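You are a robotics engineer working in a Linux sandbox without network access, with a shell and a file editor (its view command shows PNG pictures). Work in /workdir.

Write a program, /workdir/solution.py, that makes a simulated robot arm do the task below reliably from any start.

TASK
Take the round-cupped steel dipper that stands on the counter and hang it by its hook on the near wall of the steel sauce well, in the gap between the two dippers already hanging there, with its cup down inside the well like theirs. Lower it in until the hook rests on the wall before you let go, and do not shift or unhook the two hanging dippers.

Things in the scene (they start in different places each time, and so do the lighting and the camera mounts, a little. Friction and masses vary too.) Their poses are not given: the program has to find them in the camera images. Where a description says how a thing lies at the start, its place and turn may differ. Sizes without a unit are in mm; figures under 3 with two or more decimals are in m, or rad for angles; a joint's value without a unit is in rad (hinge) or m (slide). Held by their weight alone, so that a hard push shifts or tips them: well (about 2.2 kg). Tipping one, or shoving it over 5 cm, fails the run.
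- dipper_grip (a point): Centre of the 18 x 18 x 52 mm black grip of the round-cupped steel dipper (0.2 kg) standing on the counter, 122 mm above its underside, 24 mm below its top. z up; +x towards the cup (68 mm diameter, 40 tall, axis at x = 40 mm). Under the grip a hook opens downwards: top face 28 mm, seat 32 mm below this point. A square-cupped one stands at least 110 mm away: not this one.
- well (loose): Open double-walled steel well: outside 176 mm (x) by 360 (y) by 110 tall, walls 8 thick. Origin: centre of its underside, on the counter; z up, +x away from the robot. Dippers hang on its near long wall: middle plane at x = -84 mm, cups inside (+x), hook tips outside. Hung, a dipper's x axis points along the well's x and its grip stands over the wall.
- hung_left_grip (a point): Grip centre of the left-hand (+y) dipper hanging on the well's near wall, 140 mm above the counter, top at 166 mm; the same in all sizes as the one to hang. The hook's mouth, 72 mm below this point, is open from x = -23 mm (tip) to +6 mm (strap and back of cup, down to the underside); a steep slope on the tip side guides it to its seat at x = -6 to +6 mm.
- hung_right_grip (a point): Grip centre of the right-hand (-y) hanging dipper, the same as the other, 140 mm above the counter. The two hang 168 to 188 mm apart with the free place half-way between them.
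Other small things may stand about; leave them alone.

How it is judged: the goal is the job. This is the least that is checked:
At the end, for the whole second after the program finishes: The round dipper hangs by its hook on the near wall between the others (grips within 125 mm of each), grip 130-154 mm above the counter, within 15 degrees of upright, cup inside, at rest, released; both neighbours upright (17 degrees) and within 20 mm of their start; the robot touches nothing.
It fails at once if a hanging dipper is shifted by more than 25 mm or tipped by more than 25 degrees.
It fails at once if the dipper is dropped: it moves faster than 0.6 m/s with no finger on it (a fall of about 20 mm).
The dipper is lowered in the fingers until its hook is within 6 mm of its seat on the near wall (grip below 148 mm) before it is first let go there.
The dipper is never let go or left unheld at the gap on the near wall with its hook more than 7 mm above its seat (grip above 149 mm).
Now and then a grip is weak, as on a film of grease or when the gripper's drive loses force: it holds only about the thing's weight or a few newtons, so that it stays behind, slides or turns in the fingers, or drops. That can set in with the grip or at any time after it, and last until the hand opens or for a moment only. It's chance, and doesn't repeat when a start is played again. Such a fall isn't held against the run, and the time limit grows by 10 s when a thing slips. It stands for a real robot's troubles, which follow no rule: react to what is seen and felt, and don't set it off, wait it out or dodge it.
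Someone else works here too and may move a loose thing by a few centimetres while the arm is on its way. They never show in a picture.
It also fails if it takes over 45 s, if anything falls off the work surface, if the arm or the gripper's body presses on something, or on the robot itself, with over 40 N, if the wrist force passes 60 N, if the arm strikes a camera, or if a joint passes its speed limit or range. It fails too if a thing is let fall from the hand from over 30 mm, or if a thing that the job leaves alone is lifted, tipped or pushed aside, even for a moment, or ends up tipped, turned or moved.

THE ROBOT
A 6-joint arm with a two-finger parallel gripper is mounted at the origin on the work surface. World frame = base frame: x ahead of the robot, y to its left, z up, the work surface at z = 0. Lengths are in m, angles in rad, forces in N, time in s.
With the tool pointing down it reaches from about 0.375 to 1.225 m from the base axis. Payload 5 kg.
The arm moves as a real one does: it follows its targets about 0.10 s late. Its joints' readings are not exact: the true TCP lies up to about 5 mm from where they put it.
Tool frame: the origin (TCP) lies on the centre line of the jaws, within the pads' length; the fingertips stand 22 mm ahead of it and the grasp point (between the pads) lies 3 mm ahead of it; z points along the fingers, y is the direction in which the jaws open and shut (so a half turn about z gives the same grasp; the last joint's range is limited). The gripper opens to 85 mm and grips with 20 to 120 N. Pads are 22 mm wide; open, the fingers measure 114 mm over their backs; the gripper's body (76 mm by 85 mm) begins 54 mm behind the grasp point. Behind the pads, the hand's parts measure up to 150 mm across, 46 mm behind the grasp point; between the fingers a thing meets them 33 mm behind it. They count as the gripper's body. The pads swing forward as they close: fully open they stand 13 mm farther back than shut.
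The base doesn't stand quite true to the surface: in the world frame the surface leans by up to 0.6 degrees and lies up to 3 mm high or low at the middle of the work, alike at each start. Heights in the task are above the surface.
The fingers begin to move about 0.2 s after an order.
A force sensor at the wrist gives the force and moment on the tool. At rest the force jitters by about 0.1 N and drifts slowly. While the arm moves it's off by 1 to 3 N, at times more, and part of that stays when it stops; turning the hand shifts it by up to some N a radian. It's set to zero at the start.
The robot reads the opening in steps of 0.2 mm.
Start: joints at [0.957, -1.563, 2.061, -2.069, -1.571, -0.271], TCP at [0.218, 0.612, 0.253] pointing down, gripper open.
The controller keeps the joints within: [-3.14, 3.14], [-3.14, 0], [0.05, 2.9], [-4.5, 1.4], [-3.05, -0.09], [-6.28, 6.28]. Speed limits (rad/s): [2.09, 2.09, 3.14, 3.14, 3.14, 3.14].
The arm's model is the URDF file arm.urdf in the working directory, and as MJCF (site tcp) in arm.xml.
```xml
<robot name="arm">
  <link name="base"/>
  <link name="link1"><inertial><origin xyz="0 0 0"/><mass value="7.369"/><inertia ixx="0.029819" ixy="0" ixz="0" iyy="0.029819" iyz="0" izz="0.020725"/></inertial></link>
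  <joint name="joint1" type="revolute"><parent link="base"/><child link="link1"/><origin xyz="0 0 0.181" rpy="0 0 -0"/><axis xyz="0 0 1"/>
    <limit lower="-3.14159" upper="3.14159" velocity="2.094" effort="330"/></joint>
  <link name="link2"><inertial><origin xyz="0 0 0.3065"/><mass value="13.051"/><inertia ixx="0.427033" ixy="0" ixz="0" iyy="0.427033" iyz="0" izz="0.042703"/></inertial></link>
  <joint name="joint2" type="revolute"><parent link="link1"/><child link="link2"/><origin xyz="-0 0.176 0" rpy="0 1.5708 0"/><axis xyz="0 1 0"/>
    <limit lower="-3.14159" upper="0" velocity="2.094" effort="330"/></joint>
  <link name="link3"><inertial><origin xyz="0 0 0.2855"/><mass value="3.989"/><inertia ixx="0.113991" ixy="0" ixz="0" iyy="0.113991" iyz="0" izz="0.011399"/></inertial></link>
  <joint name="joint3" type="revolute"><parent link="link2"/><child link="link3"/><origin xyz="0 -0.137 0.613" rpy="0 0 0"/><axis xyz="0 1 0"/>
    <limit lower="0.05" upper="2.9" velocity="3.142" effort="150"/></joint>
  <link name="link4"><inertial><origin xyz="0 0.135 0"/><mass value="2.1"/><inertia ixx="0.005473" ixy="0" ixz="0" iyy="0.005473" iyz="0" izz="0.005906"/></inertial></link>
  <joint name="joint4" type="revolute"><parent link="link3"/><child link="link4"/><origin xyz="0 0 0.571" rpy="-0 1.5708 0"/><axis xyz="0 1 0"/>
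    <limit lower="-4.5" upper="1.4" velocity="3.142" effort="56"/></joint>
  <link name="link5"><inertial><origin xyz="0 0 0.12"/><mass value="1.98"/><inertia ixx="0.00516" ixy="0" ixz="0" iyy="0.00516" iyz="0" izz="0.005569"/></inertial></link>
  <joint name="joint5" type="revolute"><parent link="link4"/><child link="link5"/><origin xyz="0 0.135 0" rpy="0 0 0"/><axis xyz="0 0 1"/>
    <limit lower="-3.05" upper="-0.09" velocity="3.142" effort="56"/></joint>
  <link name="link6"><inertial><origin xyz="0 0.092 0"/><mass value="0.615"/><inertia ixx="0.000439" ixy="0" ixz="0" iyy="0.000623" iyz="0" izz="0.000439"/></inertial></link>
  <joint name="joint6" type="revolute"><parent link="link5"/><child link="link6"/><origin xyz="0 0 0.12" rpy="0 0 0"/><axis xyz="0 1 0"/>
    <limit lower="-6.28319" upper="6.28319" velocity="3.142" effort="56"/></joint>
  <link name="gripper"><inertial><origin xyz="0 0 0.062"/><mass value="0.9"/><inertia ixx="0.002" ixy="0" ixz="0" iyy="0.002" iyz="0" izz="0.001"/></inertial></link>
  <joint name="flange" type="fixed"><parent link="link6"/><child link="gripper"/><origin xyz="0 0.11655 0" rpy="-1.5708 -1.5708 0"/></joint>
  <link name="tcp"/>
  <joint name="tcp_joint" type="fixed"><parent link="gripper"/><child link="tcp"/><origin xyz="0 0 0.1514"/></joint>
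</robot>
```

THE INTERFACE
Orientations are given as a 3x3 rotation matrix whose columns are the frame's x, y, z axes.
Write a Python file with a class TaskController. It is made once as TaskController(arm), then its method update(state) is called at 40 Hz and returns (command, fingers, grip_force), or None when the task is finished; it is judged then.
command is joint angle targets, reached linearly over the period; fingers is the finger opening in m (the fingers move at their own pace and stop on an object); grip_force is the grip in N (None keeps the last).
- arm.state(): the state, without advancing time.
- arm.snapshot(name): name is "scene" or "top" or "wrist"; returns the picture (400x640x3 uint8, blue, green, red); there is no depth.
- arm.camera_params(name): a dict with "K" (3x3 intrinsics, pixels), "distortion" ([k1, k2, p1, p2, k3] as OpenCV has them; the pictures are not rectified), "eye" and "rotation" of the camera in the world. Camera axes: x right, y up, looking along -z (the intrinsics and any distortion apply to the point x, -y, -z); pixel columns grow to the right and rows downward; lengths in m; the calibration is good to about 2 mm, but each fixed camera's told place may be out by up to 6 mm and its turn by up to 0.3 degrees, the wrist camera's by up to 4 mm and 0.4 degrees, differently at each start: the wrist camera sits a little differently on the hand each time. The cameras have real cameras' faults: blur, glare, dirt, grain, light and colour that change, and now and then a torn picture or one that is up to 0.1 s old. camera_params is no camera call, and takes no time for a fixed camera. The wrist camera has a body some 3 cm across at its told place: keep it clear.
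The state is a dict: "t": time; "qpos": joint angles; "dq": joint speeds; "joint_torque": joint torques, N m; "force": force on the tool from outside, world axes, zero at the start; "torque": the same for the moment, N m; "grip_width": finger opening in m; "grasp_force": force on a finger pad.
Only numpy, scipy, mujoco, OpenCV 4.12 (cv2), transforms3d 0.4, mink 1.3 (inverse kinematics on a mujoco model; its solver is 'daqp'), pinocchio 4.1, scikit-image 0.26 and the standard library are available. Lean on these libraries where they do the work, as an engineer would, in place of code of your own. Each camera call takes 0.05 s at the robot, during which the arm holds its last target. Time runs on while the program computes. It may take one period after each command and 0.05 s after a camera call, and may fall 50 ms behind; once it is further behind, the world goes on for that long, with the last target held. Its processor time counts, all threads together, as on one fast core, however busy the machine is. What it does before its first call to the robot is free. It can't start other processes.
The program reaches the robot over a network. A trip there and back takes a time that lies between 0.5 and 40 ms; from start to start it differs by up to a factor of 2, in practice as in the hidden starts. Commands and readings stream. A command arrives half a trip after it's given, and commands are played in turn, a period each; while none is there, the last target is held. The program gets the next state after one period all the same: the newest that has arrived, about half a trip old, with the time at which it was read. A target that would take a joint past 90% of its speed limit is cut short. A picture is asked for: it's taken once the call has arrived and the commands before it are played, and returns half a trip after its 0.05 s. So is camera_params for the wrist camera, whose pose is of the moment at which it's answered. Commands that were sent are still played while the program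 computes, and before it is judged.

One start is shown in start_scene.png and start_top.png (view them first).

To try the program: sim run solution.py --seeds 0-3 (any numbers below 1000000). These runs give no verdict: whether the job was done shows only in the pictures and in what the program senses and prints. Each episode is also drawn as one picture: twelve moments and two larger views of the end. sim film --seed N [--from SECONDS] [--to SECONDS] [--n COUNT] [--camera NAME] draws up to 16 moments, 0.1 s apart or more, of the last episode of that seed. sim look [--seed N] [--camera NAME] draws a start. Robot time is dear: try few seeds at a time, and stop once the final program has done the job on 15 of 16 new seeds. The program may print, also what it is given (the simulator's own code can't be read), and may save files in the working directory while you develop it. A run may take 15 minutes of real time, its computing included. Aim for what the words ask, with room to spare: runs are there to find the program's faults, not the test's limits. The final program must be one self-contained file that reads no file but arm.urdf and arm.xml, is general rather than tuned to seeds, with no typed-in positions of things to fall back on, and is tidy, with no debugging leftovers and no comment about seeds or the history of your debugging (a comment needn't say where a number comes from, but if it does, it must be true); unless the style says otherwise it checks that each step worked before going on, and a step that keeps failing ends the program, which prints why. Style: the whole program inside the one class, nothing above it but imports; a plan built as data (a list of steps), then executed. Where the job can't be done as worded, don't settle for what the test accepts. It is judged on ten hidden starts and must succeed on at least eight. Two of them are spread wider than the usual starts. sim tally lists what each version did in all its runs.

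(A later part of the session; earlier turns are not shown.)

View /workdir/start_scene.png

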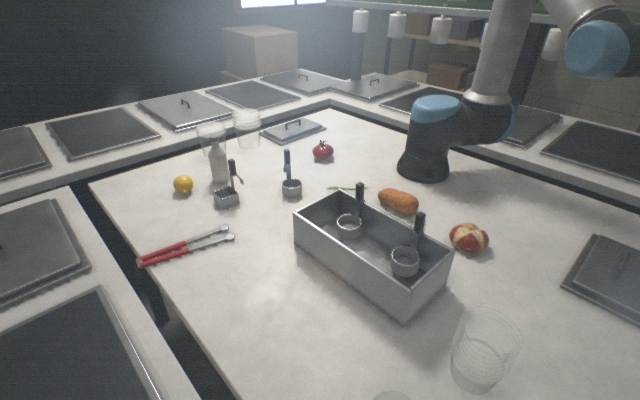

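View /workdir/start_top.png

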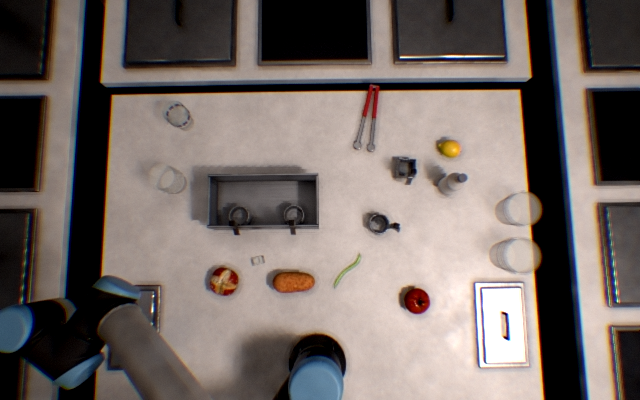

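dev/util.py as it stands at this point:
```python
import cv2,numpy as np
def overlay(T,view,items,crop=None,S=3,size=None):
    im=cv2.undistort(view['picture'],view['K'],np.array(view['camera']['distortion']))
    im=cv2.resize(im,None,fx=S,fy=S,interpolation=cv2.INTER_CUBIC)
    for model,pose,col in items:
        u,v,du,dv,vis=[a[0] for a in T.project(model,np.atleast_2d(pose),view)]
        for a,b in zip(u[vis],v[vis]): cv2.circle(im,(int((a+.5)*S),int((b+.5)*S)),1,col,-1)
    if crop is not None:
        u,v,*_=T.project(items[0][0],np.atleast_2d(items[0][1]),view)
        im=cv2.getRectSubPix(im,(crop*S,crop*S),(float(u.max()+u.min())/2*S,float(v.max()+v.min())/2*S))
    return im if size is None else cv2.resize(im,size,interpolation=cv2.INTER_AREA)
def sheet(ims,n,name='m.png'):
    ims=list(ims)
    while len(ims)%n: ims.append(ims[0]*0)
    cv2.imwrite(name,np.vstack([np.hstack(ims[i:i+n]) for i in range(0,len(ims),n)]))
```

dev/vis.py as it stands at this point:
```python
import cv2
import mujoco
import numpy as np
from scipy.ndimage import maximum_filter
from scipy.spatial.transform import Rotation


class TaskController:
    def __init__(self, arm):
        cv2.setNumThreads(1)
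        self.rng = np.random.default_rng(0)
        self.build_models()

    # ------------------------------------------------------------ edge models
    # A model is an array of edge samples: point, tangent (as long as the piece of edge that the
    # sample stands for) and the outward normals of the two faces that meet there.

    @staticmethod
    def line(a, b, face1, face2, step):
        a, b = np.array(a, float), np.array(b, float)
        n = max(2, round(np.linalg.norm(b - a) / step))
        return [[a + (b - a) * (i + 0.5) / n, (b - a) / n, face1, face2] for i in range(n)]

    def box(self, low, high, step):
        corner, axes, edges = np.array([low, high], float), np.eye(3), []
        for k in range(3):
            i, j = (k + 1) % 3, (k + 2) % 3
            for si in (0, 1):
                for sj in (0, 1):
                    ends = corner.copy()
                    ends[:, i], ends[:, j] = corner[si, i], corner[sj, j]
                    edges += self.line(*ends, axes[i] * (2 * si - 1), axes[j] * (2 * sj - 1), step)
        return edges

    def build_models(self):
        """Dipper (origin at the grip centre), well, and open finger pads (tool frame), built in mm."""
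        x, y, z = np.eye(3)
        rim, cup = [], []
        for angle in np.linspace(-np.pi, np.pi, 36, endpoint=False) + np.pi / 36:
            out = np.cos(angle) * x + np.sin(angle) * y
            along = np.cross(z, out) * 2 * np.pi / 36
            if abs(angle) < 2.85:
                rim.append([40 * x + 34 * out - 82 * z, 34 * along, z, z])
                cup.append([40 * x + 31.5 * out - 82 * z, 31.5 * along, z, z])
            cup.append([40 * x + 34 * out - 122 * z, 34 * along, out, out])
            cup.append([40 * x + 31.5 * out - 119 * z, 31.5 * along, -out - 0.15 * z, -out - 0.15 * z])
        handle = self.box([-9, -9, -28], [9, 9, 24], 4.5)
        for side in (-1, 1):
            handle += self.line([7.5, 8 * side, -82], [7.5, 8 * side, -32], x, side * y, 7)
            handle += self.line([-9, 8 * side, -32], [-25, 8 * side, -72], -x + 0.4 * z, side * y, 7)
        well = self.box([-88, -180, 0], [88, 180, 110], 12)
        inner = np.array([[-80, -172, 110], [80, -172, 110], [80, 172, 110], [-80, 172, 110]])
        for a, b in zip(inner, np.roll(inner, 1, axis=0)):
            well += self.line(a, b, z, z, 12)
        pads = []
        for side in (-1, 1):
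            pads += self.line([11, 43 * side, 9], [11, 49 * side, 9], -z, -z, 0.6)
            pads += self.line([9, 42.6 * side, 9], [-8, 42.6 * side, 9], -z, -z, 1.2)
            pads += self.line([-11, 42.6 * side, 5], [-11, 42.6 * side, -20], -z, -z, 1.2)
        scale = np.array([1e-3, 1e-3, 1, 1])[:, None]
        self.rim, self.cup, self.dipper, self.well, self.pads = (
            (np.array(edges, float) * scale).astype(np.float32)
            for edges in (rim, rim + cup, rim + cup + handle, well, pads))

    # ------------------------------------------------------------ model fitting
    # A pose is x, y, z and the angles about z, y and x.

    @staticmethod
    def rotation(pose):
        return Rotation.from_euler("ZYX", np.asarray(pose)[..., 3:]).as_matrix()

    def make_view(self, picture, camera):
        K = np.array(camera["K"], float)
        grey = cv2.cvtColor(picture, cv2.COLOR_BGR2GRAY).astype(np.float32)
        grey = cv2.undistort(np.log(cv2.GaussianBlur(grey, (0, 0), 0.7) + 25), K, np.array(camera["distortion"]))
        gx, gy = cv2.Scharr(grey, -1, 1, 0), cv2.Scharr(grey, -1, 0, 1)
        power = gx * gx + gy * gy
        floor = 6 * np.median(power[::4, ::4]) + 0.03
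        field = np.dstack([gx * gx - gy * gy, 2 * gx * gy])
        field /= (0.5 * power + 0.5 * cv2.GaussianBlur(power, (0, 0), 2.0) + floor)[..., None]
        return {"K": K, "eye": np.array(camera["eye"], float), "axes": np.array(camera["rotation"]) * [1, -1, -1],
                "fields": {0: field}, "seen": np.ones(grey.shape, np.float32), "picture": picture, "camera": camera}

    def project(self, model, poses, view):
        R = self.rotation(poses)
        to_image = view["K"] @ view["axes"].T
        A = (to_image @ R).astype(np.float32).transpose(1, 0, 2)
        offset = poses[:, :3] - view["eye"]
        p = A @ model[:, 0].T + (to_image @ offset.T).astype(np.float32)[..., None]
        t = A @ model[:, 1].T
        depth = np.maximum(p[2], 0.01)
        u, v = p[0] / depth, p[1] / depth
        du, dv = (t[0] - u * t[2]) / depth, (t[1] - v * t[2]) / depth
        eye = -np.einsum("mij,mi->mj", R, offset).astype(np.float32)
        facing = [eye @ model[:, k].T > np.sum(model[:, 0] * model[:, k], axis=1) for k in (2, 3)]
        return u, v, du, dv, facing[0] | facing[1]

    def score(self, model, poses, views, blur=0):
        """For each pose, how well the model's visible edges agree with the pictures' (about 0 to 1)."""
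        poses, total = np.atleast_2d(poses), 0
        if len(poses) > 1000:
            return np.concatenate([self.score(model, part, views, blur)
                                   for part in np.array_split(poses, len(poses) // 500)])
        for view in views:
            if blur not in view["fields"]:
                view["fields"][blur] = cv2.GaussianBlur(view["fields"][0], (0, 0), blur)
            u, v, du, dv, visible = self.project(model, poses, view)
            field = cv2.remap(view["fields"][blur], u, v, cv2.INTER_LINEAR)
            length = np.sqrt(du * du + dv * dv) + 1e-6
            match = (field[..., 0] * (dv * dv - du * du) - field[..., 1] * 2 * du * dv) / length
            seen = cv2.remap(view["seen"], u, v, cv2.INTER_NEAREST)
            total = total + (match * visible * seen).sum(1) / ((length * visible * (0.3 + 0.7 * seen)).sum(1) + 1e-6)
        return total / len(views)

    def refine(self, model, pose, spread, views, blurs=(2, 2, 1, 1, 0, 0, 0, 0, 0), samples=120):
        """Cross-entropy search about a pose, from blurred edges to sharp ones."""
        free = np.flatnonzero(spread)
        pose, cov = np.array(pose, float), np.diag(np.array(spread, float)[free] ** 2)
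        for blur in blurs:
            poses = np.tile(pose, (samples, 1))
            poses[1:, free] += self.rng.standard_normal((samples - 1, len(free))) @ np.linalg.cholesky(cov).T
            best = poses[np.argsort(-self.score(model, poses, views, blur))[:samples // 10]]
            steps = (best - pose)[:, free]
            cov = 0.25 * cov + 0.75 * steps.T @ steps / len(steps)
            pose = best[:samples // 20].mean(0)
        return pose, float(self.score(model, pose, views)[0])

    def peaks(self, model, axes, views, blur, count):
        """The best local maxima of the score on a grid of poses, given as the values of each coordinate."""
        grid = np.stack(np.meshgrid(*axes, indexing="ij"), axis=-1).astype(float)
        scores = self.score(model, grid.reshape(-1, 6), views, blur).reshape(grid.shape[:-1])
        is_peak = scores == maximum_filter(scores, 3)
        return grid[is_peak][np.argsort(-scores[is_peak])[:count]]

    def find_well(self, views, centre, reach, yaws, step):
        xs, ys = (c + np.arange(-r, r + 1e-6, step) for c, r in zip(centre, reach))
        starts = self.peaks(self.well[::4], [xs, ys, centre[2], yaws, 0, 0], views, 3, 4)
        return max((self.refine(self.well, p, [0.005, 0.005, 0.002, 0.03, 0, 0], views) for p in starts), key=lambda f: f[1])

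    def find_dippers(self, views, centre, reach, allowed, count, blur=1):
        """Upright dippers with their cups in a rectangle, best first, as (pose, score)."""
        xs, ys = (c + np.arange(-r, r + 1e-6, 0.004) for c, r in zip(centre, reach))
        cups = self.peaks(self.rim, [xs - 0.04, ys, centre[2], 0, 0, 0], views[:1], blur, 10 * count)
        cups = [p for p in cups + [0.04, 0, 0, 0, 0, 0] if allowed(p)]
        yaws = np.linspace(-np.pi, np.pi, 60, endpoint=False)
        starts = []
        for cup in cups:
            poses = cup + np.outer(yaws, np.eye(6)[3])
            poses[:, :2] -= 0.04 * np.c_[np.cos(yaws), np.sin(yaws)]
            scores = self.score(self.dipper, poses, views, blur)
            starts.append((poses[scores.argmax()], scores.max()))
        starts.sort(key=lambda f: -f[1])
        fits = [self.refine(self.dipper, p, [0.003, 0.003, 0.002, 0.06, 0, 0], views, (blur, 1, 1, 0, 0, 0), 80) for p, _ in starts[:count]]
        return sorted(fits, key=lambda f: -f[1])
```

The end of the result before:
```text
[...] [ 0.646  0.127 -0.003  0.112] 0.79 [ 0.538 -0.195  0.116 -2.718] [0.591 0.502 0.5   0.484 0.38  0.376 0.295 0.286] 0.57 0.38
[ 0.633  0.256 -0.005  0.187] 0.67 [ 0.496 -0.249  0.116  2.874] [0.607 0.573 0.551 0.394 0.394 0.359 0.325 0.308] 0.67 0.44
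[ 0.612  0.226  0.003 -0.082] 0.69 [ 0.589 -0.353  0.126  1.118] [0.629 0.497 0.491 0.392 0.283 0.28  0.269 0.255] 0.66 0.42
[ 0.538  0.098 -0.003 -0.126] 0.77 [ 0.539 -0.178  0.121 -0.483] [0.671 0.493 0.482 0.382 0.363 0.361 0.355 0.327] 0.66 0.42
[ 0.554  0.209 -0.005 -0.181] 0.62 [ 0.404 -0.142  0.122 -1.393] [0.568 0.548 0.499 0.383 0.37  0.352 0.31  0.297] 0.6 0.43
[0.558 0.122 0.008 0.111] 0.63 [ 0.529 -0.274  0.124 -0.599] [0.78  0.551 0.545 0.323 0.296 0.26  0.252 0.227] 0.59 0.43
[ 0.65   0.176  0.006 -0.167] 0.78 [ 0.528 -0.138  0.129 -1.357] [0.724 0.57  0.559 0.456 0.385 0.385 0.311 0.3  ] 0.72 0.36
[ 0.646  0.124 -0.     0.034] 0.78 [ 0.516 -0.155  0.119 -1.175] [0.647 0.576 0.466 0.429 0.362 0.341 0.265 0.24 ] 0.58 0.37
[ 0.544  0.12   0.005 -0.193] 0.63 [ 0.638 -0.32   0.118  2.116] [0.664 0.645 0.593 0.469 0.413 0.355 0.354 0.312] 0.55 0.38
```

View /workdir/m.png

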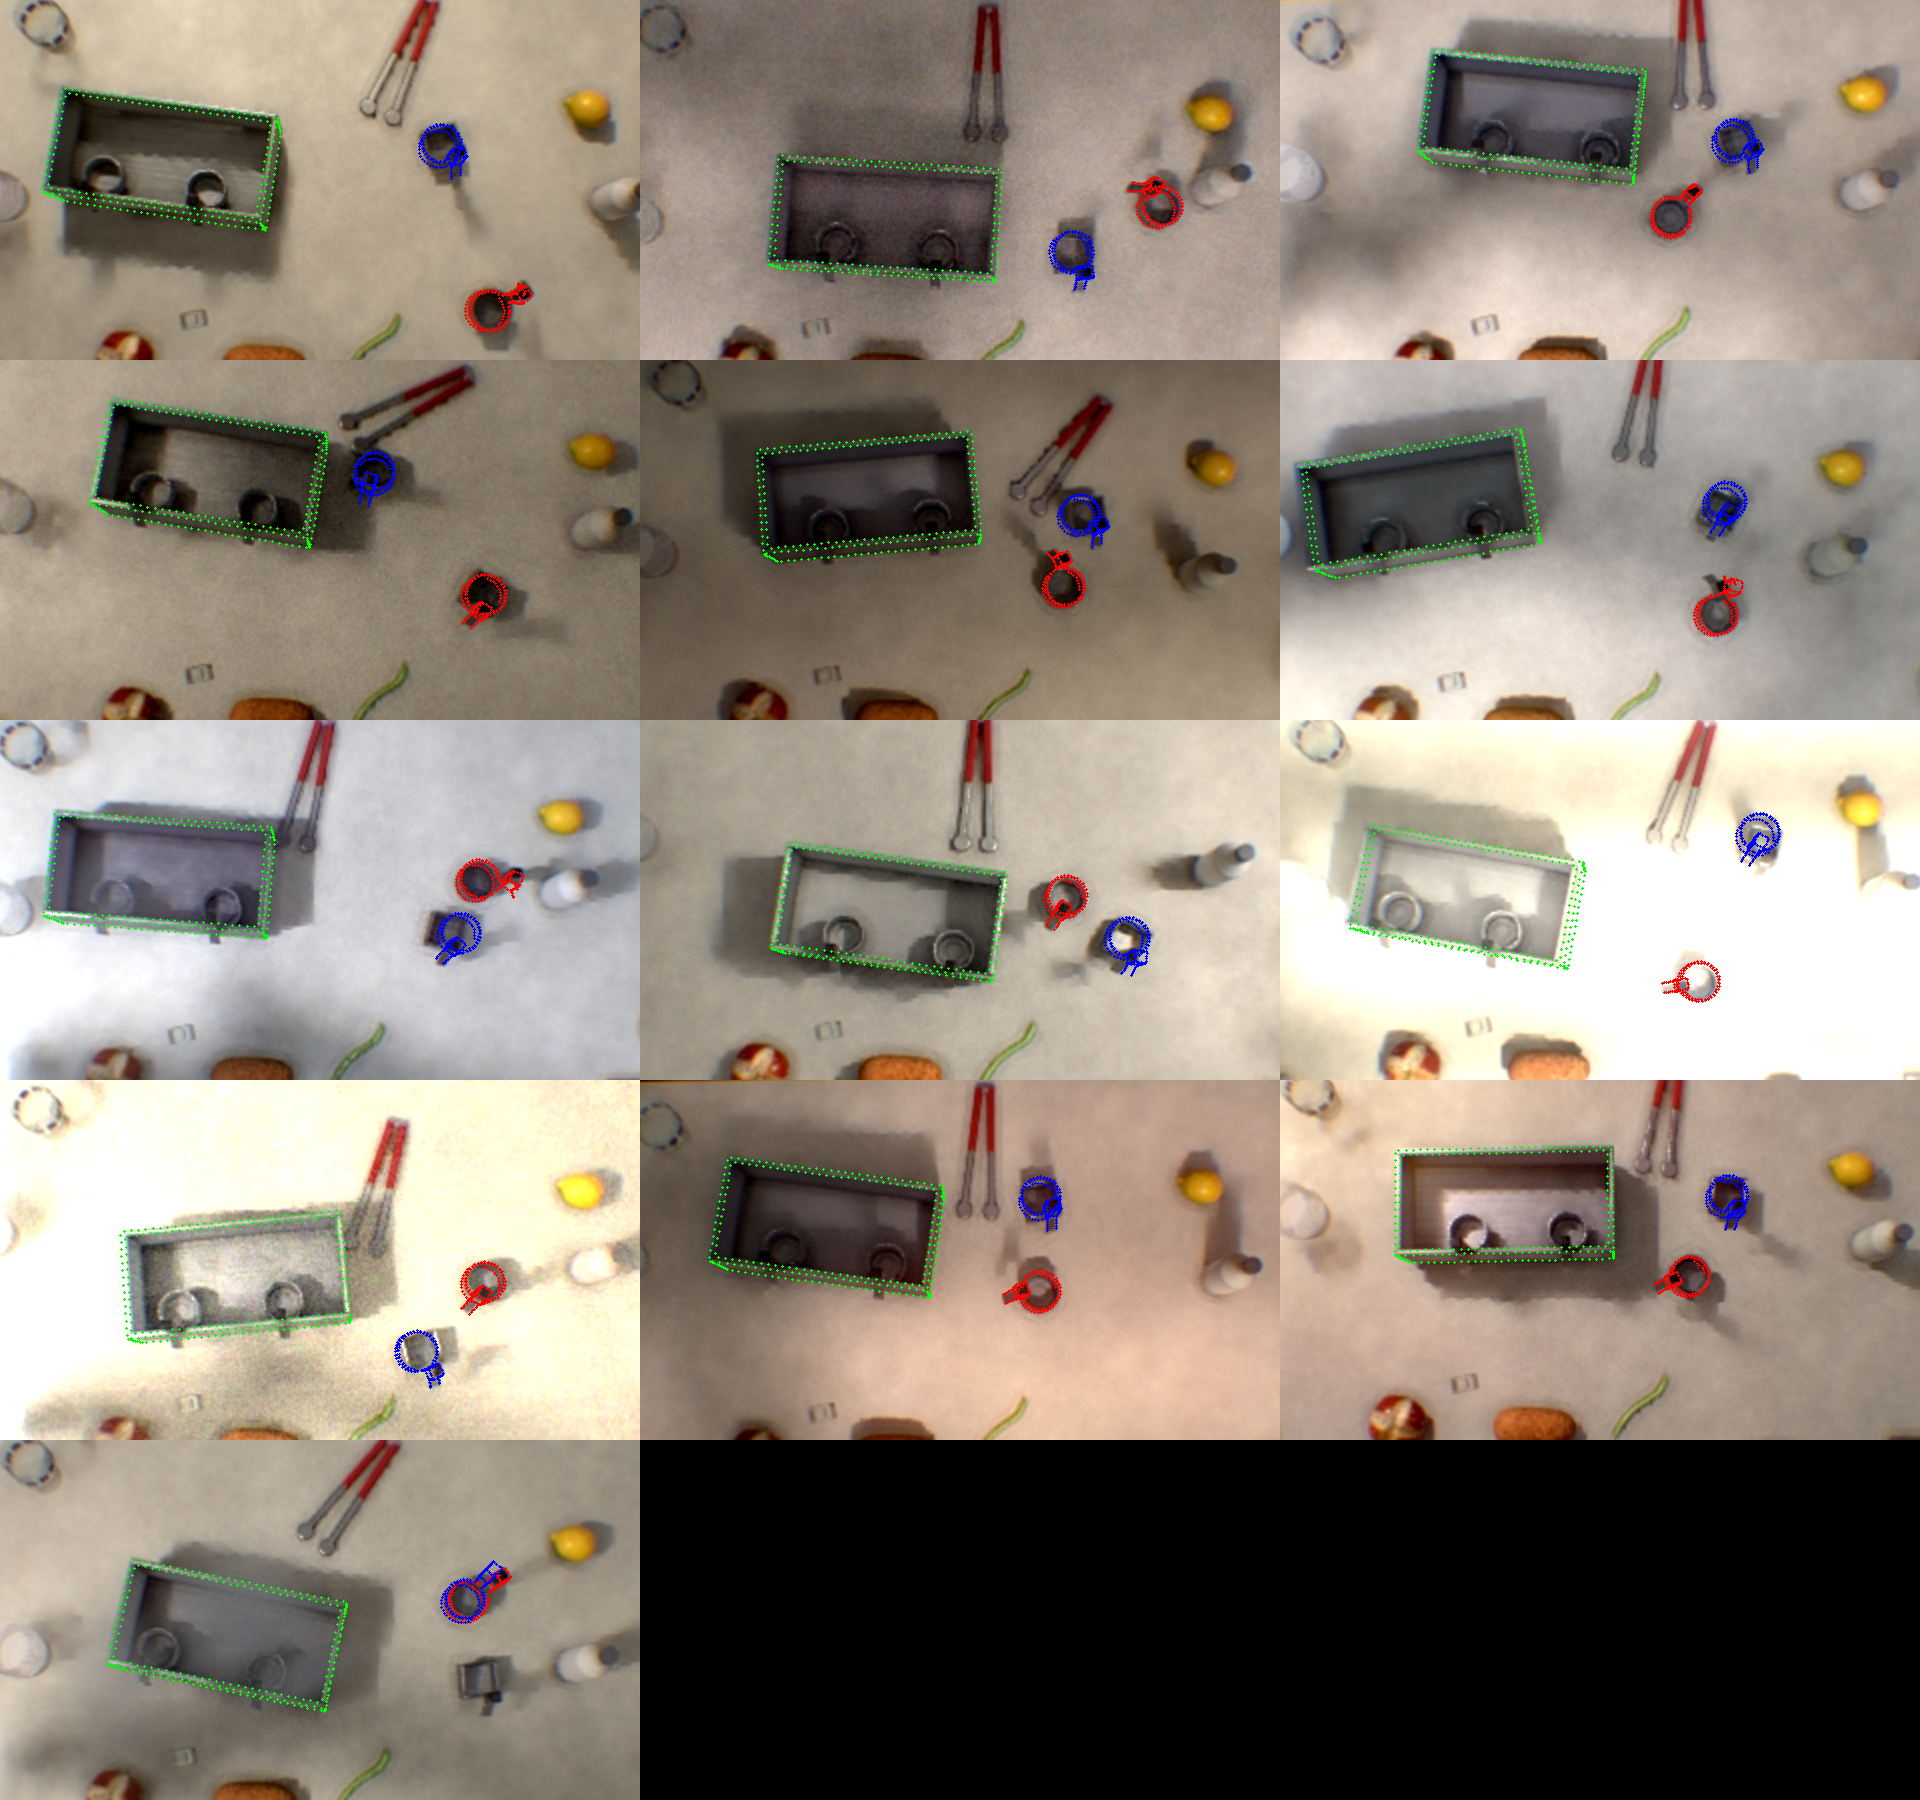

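```bash
cd /workdir; cat > dev/t2.py <<'E'
import sys,pickle,glob,time; sys.path.insert(0,'dev')
from vis import *; from util import *
np.set_printoptions(precision=2,suppress=True,linewidth=200)
T=TaskController(None); ims=[]
S=pickle.load(open(glob.glob('data/survey*')[0],'rb'))
p,R=S[2][3]; c=S[2][2]
tool=dict(c,eye=R.T@(c['eye']-p),rotation=R.T@c['rotation'])
P=[]
for im in [pickle.load(open(f,'rb'))[2][1] for f in sorted(glob.glob('data/still*'))]+[l[1] for l in S[2:]]:
    V=T.make_view(im,tool)
    a=np.arange(-.005,.0051,.001)
    st=T.peaks(T.pads,[a,a,a,0,0,0],[V],1.5,3)
    F=[T.refine(T.pads,s,[.001]*3+[0]*3,[V],(1,1,0,0,0,0)) for s in st]
    q,s=max(F,key=lambda f:f[1]); print(q[:3]*1e3,np.array([f[1] for f in F])); P.append(q[:3])
    ims.append(overlay(T,V,[(T.pads,q,(0,255,0))],S=3)[750:1130,400:1350])
print(np.mean(P[:13],0)*1e3,np.std(P[:13],0)*1e3)
sheet(ims[:4]+ims[-2:],2)
ims=[]
for l in S[3:]:
    cam=dict(l[2]); cam['eye']=cam['eye']-l[3][1]@P[12]
    V=T.make_view(l[1],cam)
    if l is S[3] or l is S[6]:
        w,s=T.find_well([V],(.544,.12,0),(.03,.03),np.arange(-.3,0,.04),.006); print('well',w*1e3,s)
        w,s=T.refine(T.well,w,[.002,.002,.003,.01,0,0],[V],(1,1,0,0,0,0)); print('well',w*1e3,s)
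        it=[(T.well,w,(0,255,0))]
        for side in (-1,1):
            ps=np.array([np.r_[w[:3]+T.rotation(w)@[-.084,y,.14],w[3],0,0] for y in side*np.arange(.04,.14,.002)])
            d,s=T.refine(T.dipper,ps[T.score(T.dipper,ps,[V],2).argmax()],[.002,.002,.002,.03,.03,.01],[V]); print(' hung',(d[:3]-w[:3])@T.rotation(w)*1e3,d[3:],s)
            it.append((T.dipper,d,(0,0,255)))
        ims.append(overlay(T,V,it,crop=400,size=(900,900)))
    else:
        for c in [(.52,-.30,.122),(.62,-.29,.122)]:
            D=T.find_dippers([V],c,(.05,.05),lambda p:True,3,2)
            d,s=T.refine(T.dipper,D[0][0],[.002,.002,.003,.03,0,0],[V],(1,1,0,0,0,0))
            print(d*1e3,s,T.score(T.cup,d,[V]),T.score(T.rim,d,[V]),[x[1] for x in D])
        ims.append(overlay(T,V,[(T.dipper,d,(0,0,255))],S=5,crop=180))
sheet(ims,2,'m1.png')
E
OMP_NUM_THREADS=1 python3 dev/t2.py
```

View /workdir/m.png

View /workdir/m1.png

```text
[-0.18 -1.23 -1.23] [1.13 0.65 0.68]
[-0.12  1.08 -3.08] [1.05 0.69 0.69]
[-2.31 -2.64  1.46] [1.13 0.69 0.55]
[-3.09  0.29  0.66] [1.13 0.61 0.6 ]
[-0.84 -1.65 -0.9 ] [1.13 1.13 0.65]
[-1.84 -2.86 -0.77] [1.13 0.9  0.63]
[2.89 0.66 2.08] [1.09 0.42 0.5 ]
[ 1.35 -0.48 -2.57] [1.14 0.77 0.79]
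[-3.08  0.89  1.12] [1.11 0.64 0.51]
[-0.15  1.36 -0.86] [1.14 0.7  0.67]
[ 0.38 -0.12  3.06] [1.06 0.66 0.66]
[ 0.32 -0.02 -2.01] [1.12 0.67 0.66]
[-2.14  1.08 -1.48] [1.12 1.12 0.34]
[-2.25  1.2  -0.77] [0.91 0.75 0.45]
[-2.54  1.04 -0.72] [1.14 0.71 0.49]
[-2.6   1.02 -0.61] [1.12 1.08 0.49]
[-2.6   1.02 -0.55] [1.06 0.69 0.45]
[-0.68 -0.28 -0.35] [1.7  1.36 1.79]
well [ 540.79  121.82   -0.68 -197.43    0.      0.  ] 0.8853214383125305
well [ 540.78  121.88   -0.64 -197.47    0.      0.  ] 0.8847609162330627
 hung [-81.14 -74.66 133.44] [-0.13  0.06 -0.01] 0.7774056196212769
 hung [-79.45 116.53 136.37] [-0.23  0.08  0.02] 0.8161624670028687
[ 423.6  -306.3    96.44  123.15    0.      0.  ] 0.6026851534843445 [0.32] [0.28] [0.540637731552124, 0.533710777759552, 0.4838165044784546]
[ 632.79 -318.24  107.15 2032.47    0.      0.  ] 0.7535595893859863 [0.76] [0.83] [0.7137894630432129, 0.55357825756073, 0.23924081027507782]
[ 433.31 -310.1   110.27  203.36    0.      0.  ] 0.5338549017906189 [0.34] [0.29] [0.5103374719619751, 0.4626021981239319, 0.4604668915271759]
[ 614.61 -323.85  115.15 1579.37    0.      0.  ] 0.8216100335121155 [1.02] [0.77] [0.7660819292068481, 0.22483566403388977, 0.2177046686410904]
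well [ 540.02  118.7    -1.04 -197.65    0.      0.  ] 0.713188886642456
well [ 540.02  118.88   -0.86 -197.37    0.      0.  ] 0.7127644419670105
 hung [-79.71 -76.13 135.24] [-0.11  0.07 -0.01] 0.889227569103241
 hung [-79.91 117.35 136.82] [-0.23  0.07  0.01] 0.910921573638916
```

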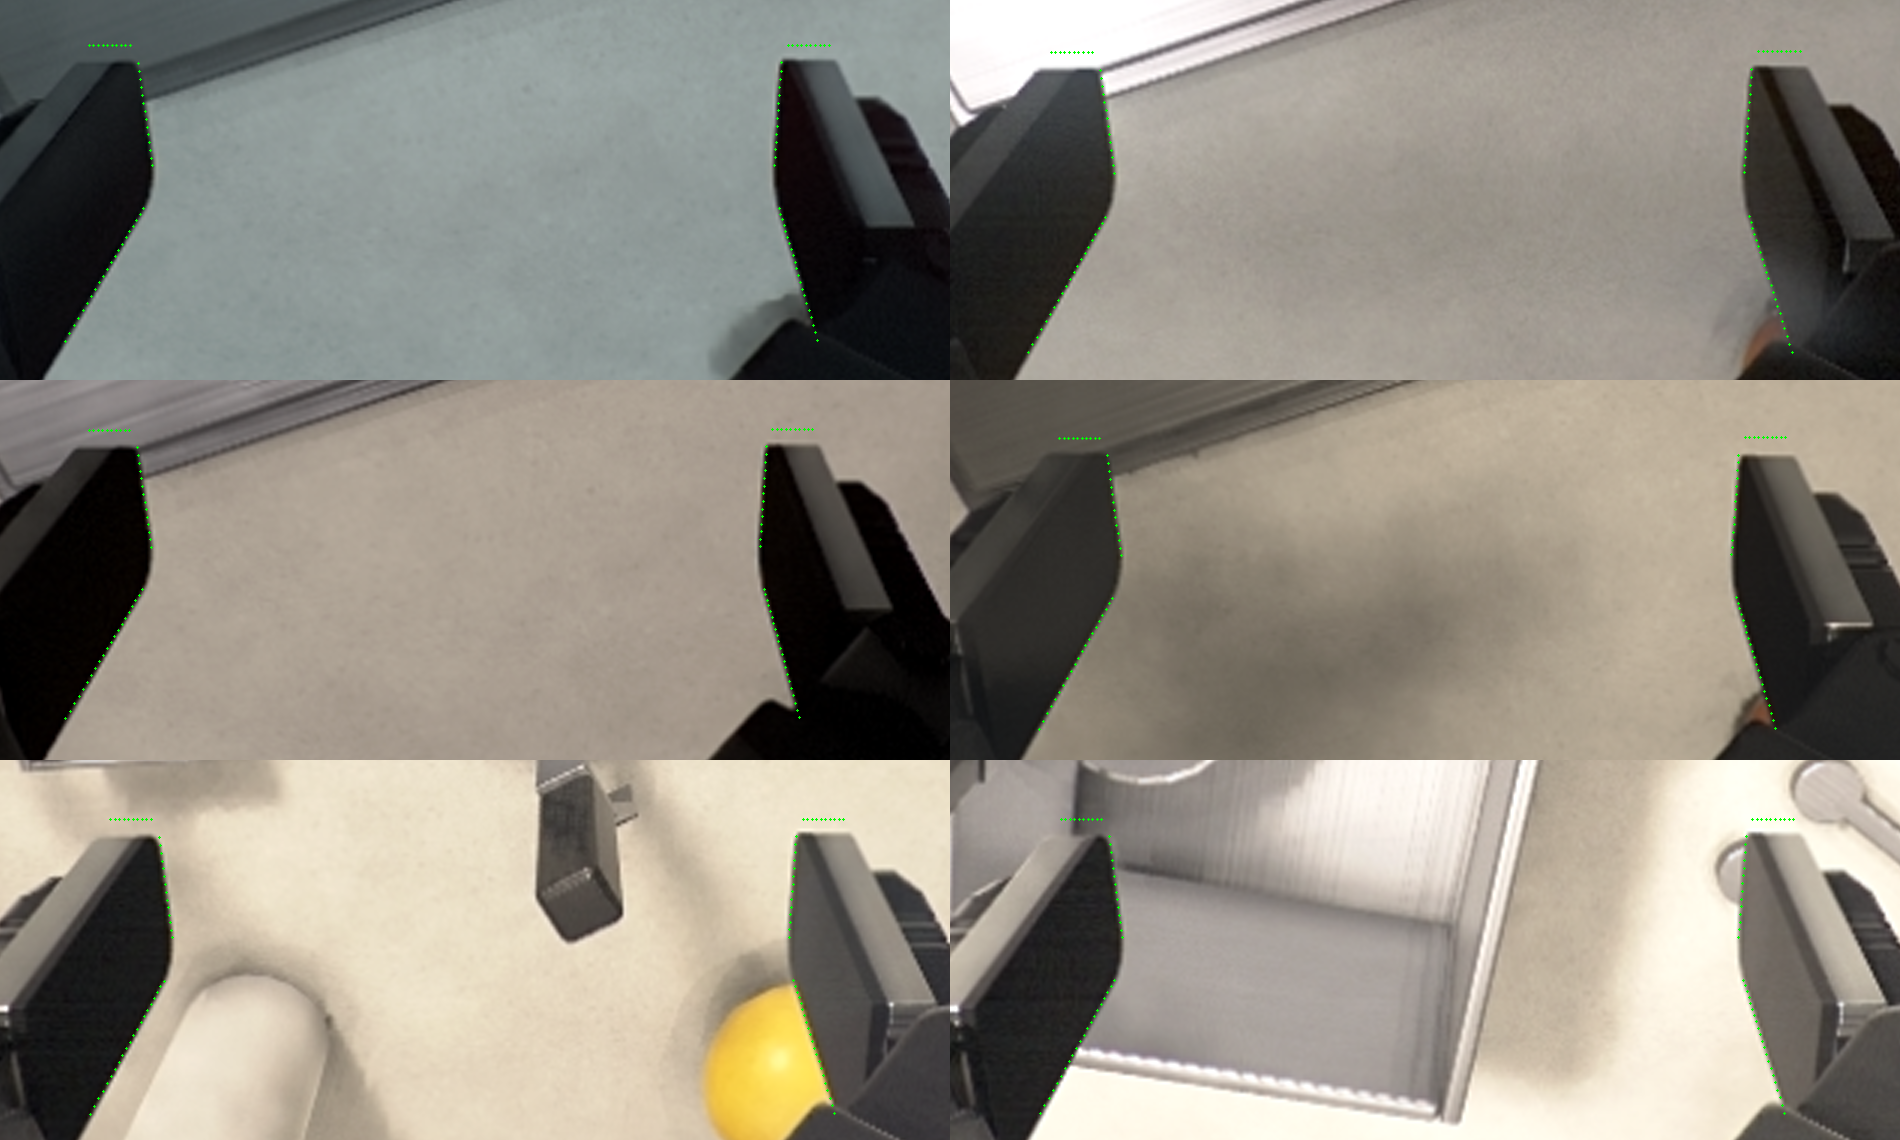

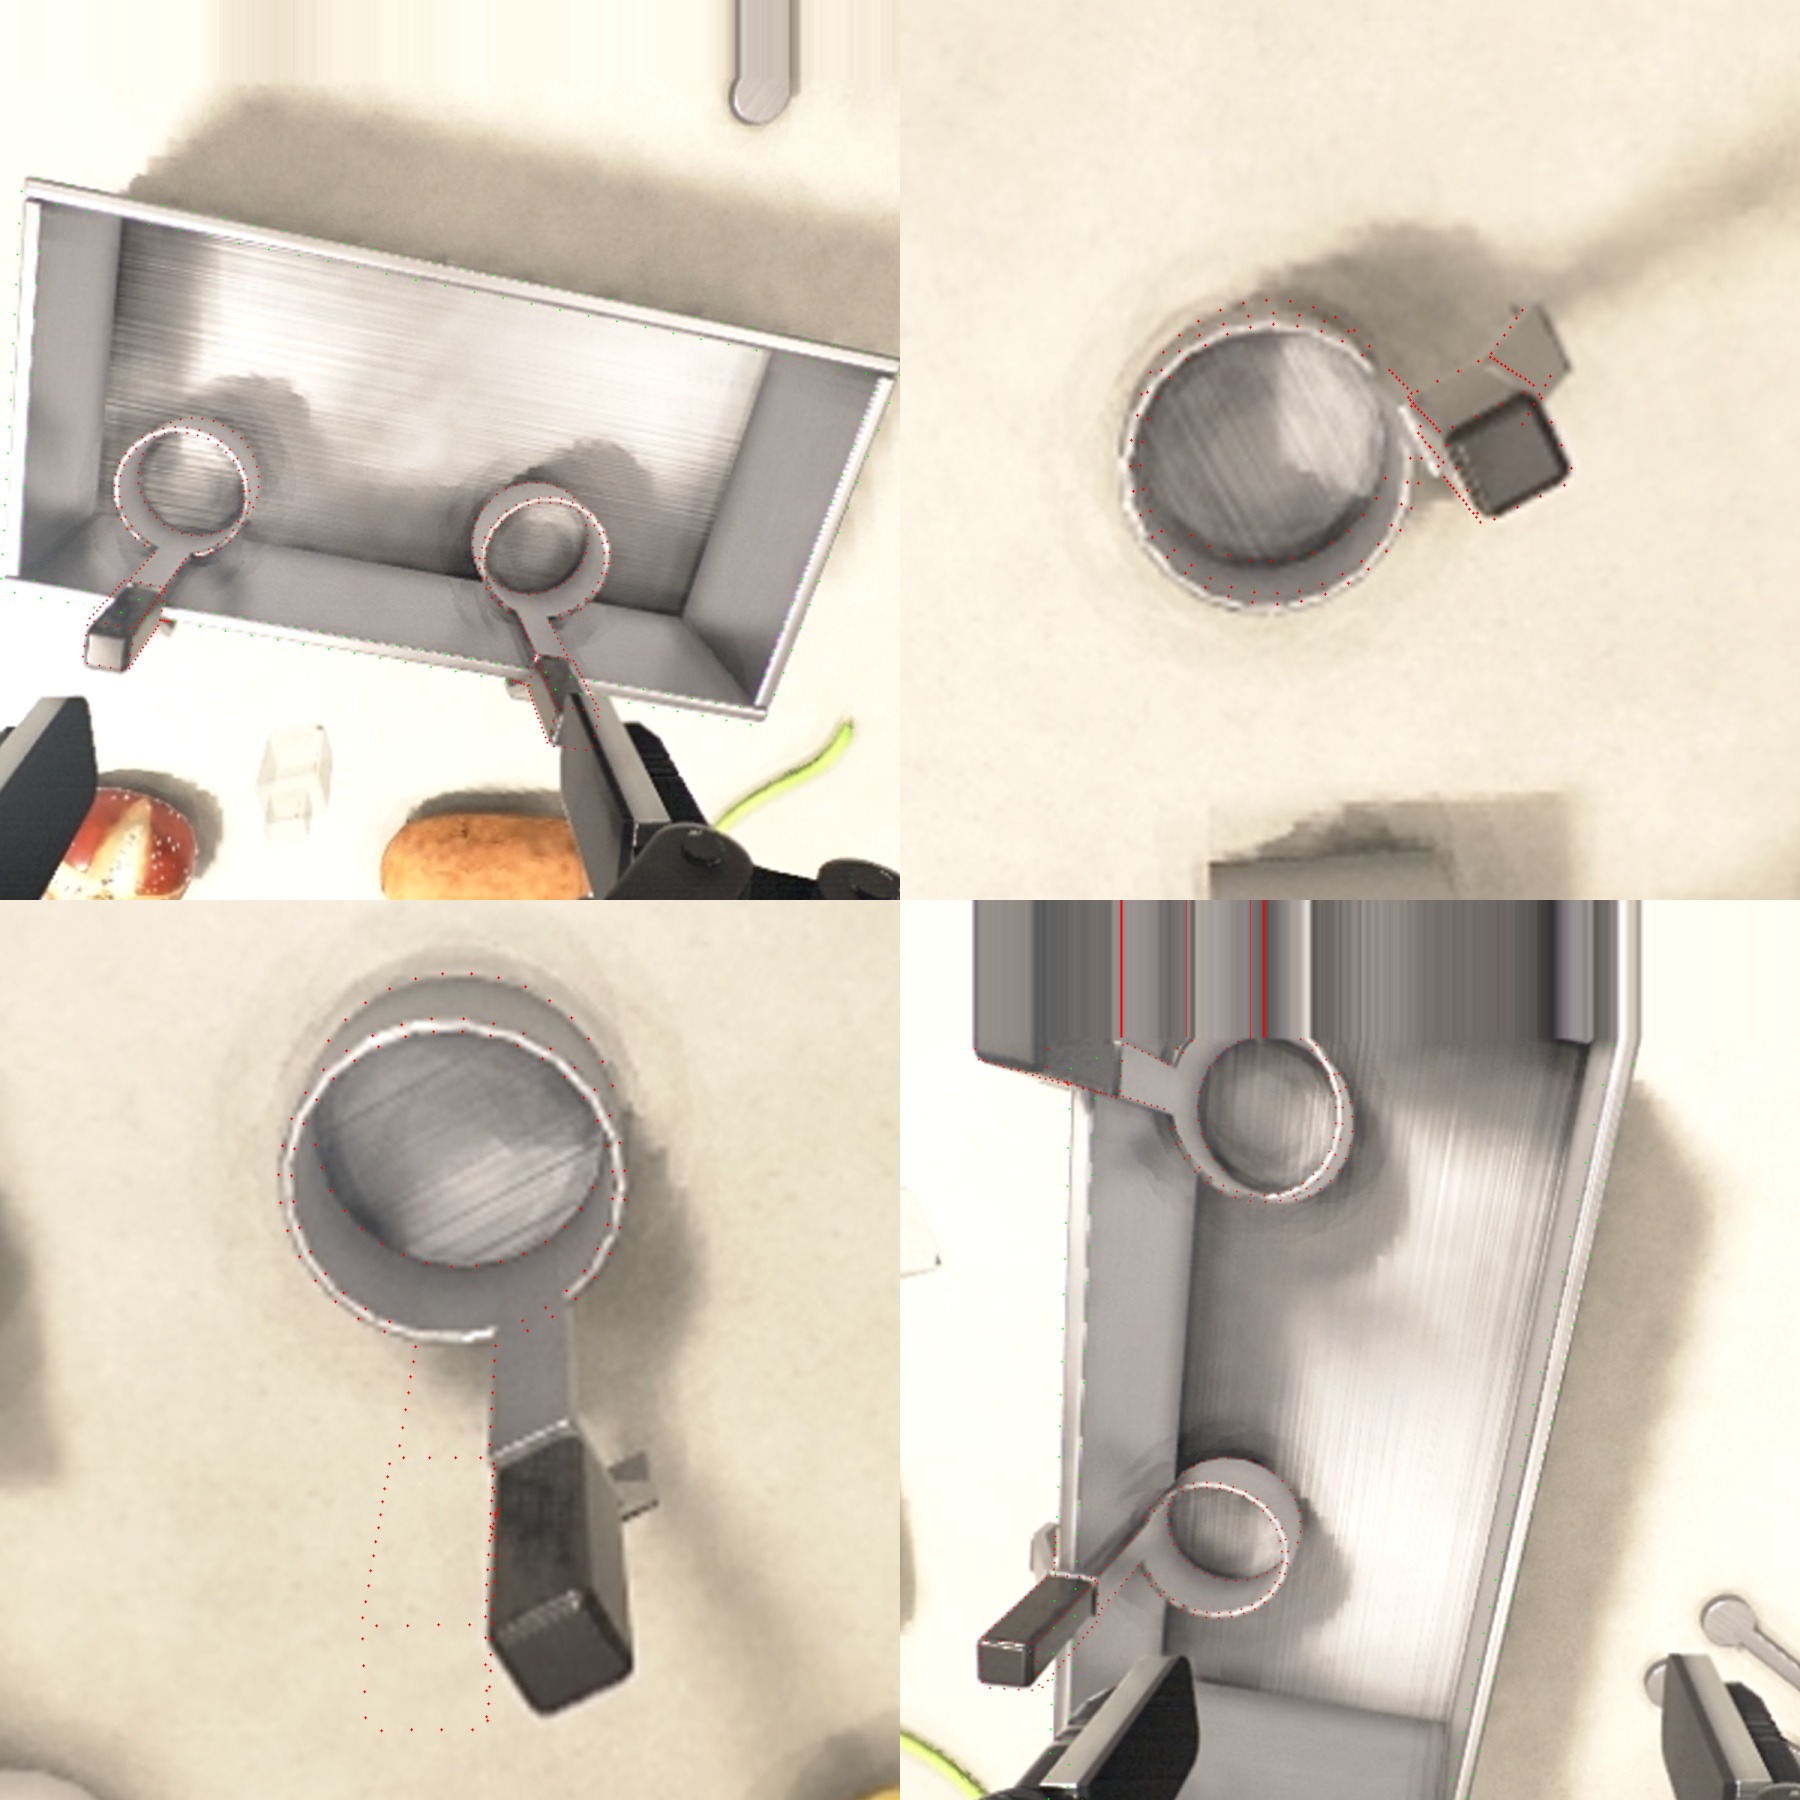

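```bash
cd /workdir; sed -i 's/self.line(\[11, 43 \* side, 9\], \[11, 49 \* side, 9\]/self.line([8.9, 43 * side, 9], [8.9, 49 * side, 9]/; s/self.line(\[9, 42.6 \* side, 9\]/self.line([8, 42.6 * side, 9]/' dev/vis.py; sed -i 's/S)),1,col/S)),2,col/' dev/util.py; cat > dev/t3.py <<'E'
import sys,pickle,glob,time; sys.path.insert(0,'dev')
from vis import *; from util import *
np.set_printoptions(precision=2,suppress=True,linewidth=200)
T=TaskController(None); ims=[]
S=pickle.load(open(glob.glob('data/survey*')[0],'rb'))
P=np.array([-2.5,1.05,-.7])*1e-3
V=[]
for l in S[3:]:
    cam=dict(l[2]); cam['eye']=cam['eye']-l[3][1]@P
    V.append(T.make_view(l[1],cam))
for vs in (V[1:2],V[2:3],V[1:3]):
  for k in range(3):
    d,s=T.refine(T.dipper,[.635,-.316,.122,2.08,0,0],[.002,.002,.003,.03,0,0],vs,samples=400); print(d*1e3,s)
for v in V[1:3]: ims.append(overlay(T,v,[(T.dipper,d,(0,0,255))],S=5,crop=180))
for vs in (V[:1],V[3:],V[::3]):
  for k in range(3):
    w,s=T.refine(T.well,[.544,.12,0,-.197,0,0],[.004,.004,.003,.01,0,0],vs,samples=400); print(w*1e3,s)
for v in V[::3]: ims.append(overlay(T,v,[(T.well,w,(0,200,0))],S=3,crop=420,size=(900,900)))
sheet(ims,2,'m1.png')
E
OMP_NUM_THREADS=1 python3 dev/t3.py
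```

View /workdir/m1.png

```text
[ 633.11 -318.28  107.76 2030.06    0.      0.  ] 0.7535953521728516
[ 633.08 -318.29  107.67 2029.64    0.      0.  ] 0.7538554668426514
[ 633.11 -318.27  107.82 2030.61    0.      0.  ] 0.7537221908569336
[ 633.61 -318.6   115.19 2079.36    0.      0.  ] 0.8690090775489807
[ 633.61 -318.58  115.23 2079.46    0.      0.  ] 0.8682884573936462
[ 633.61 -318.6   115.21 2079.35    0.      0.  ] 0.868358850479126
[ 633.67 -317.96  116.34 2081.19    0.      0.  ] 0.7254458069801331
[ 633.64 -317.97  116.35 2080.81    0.      0.  ] 0.7254248261451721
[ 633.66 -317.97  116.36 2080.73    0.      0.  ] 0.7252569198608398
[ 541.17  121.8     0.12 -197.72    0.      0.  ] 0.8858107924461365
[ 541.16  121.79    0.1  -197.41    0.      0.  ] 0.8853361010551453
[ 541.16  121.79    0.09 -197.52    0.      0.  ] 0.8856405019760132
[ 540.03  119.16   -0.25 -197.68    0.      0.  ] 0.7140244245529175
[ 540.02  119.09   -0.24 -197.68    0.      0.  ] 0.7138578295707703
[ 540.04  119.14   -0.2  -197.64    0.      0.  ] 0.7138345241546631
[ 540.9   121.83    0.11 -195.52    0.      0.  ] 0.7403281927108765
[ 540.88  121.82    0.1  -195.47    0.      0.  ] 0.7405145168304443
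[ 540.89  121.84    0.11 -195.3     0.      0.  ] 0.7400935292243958
```

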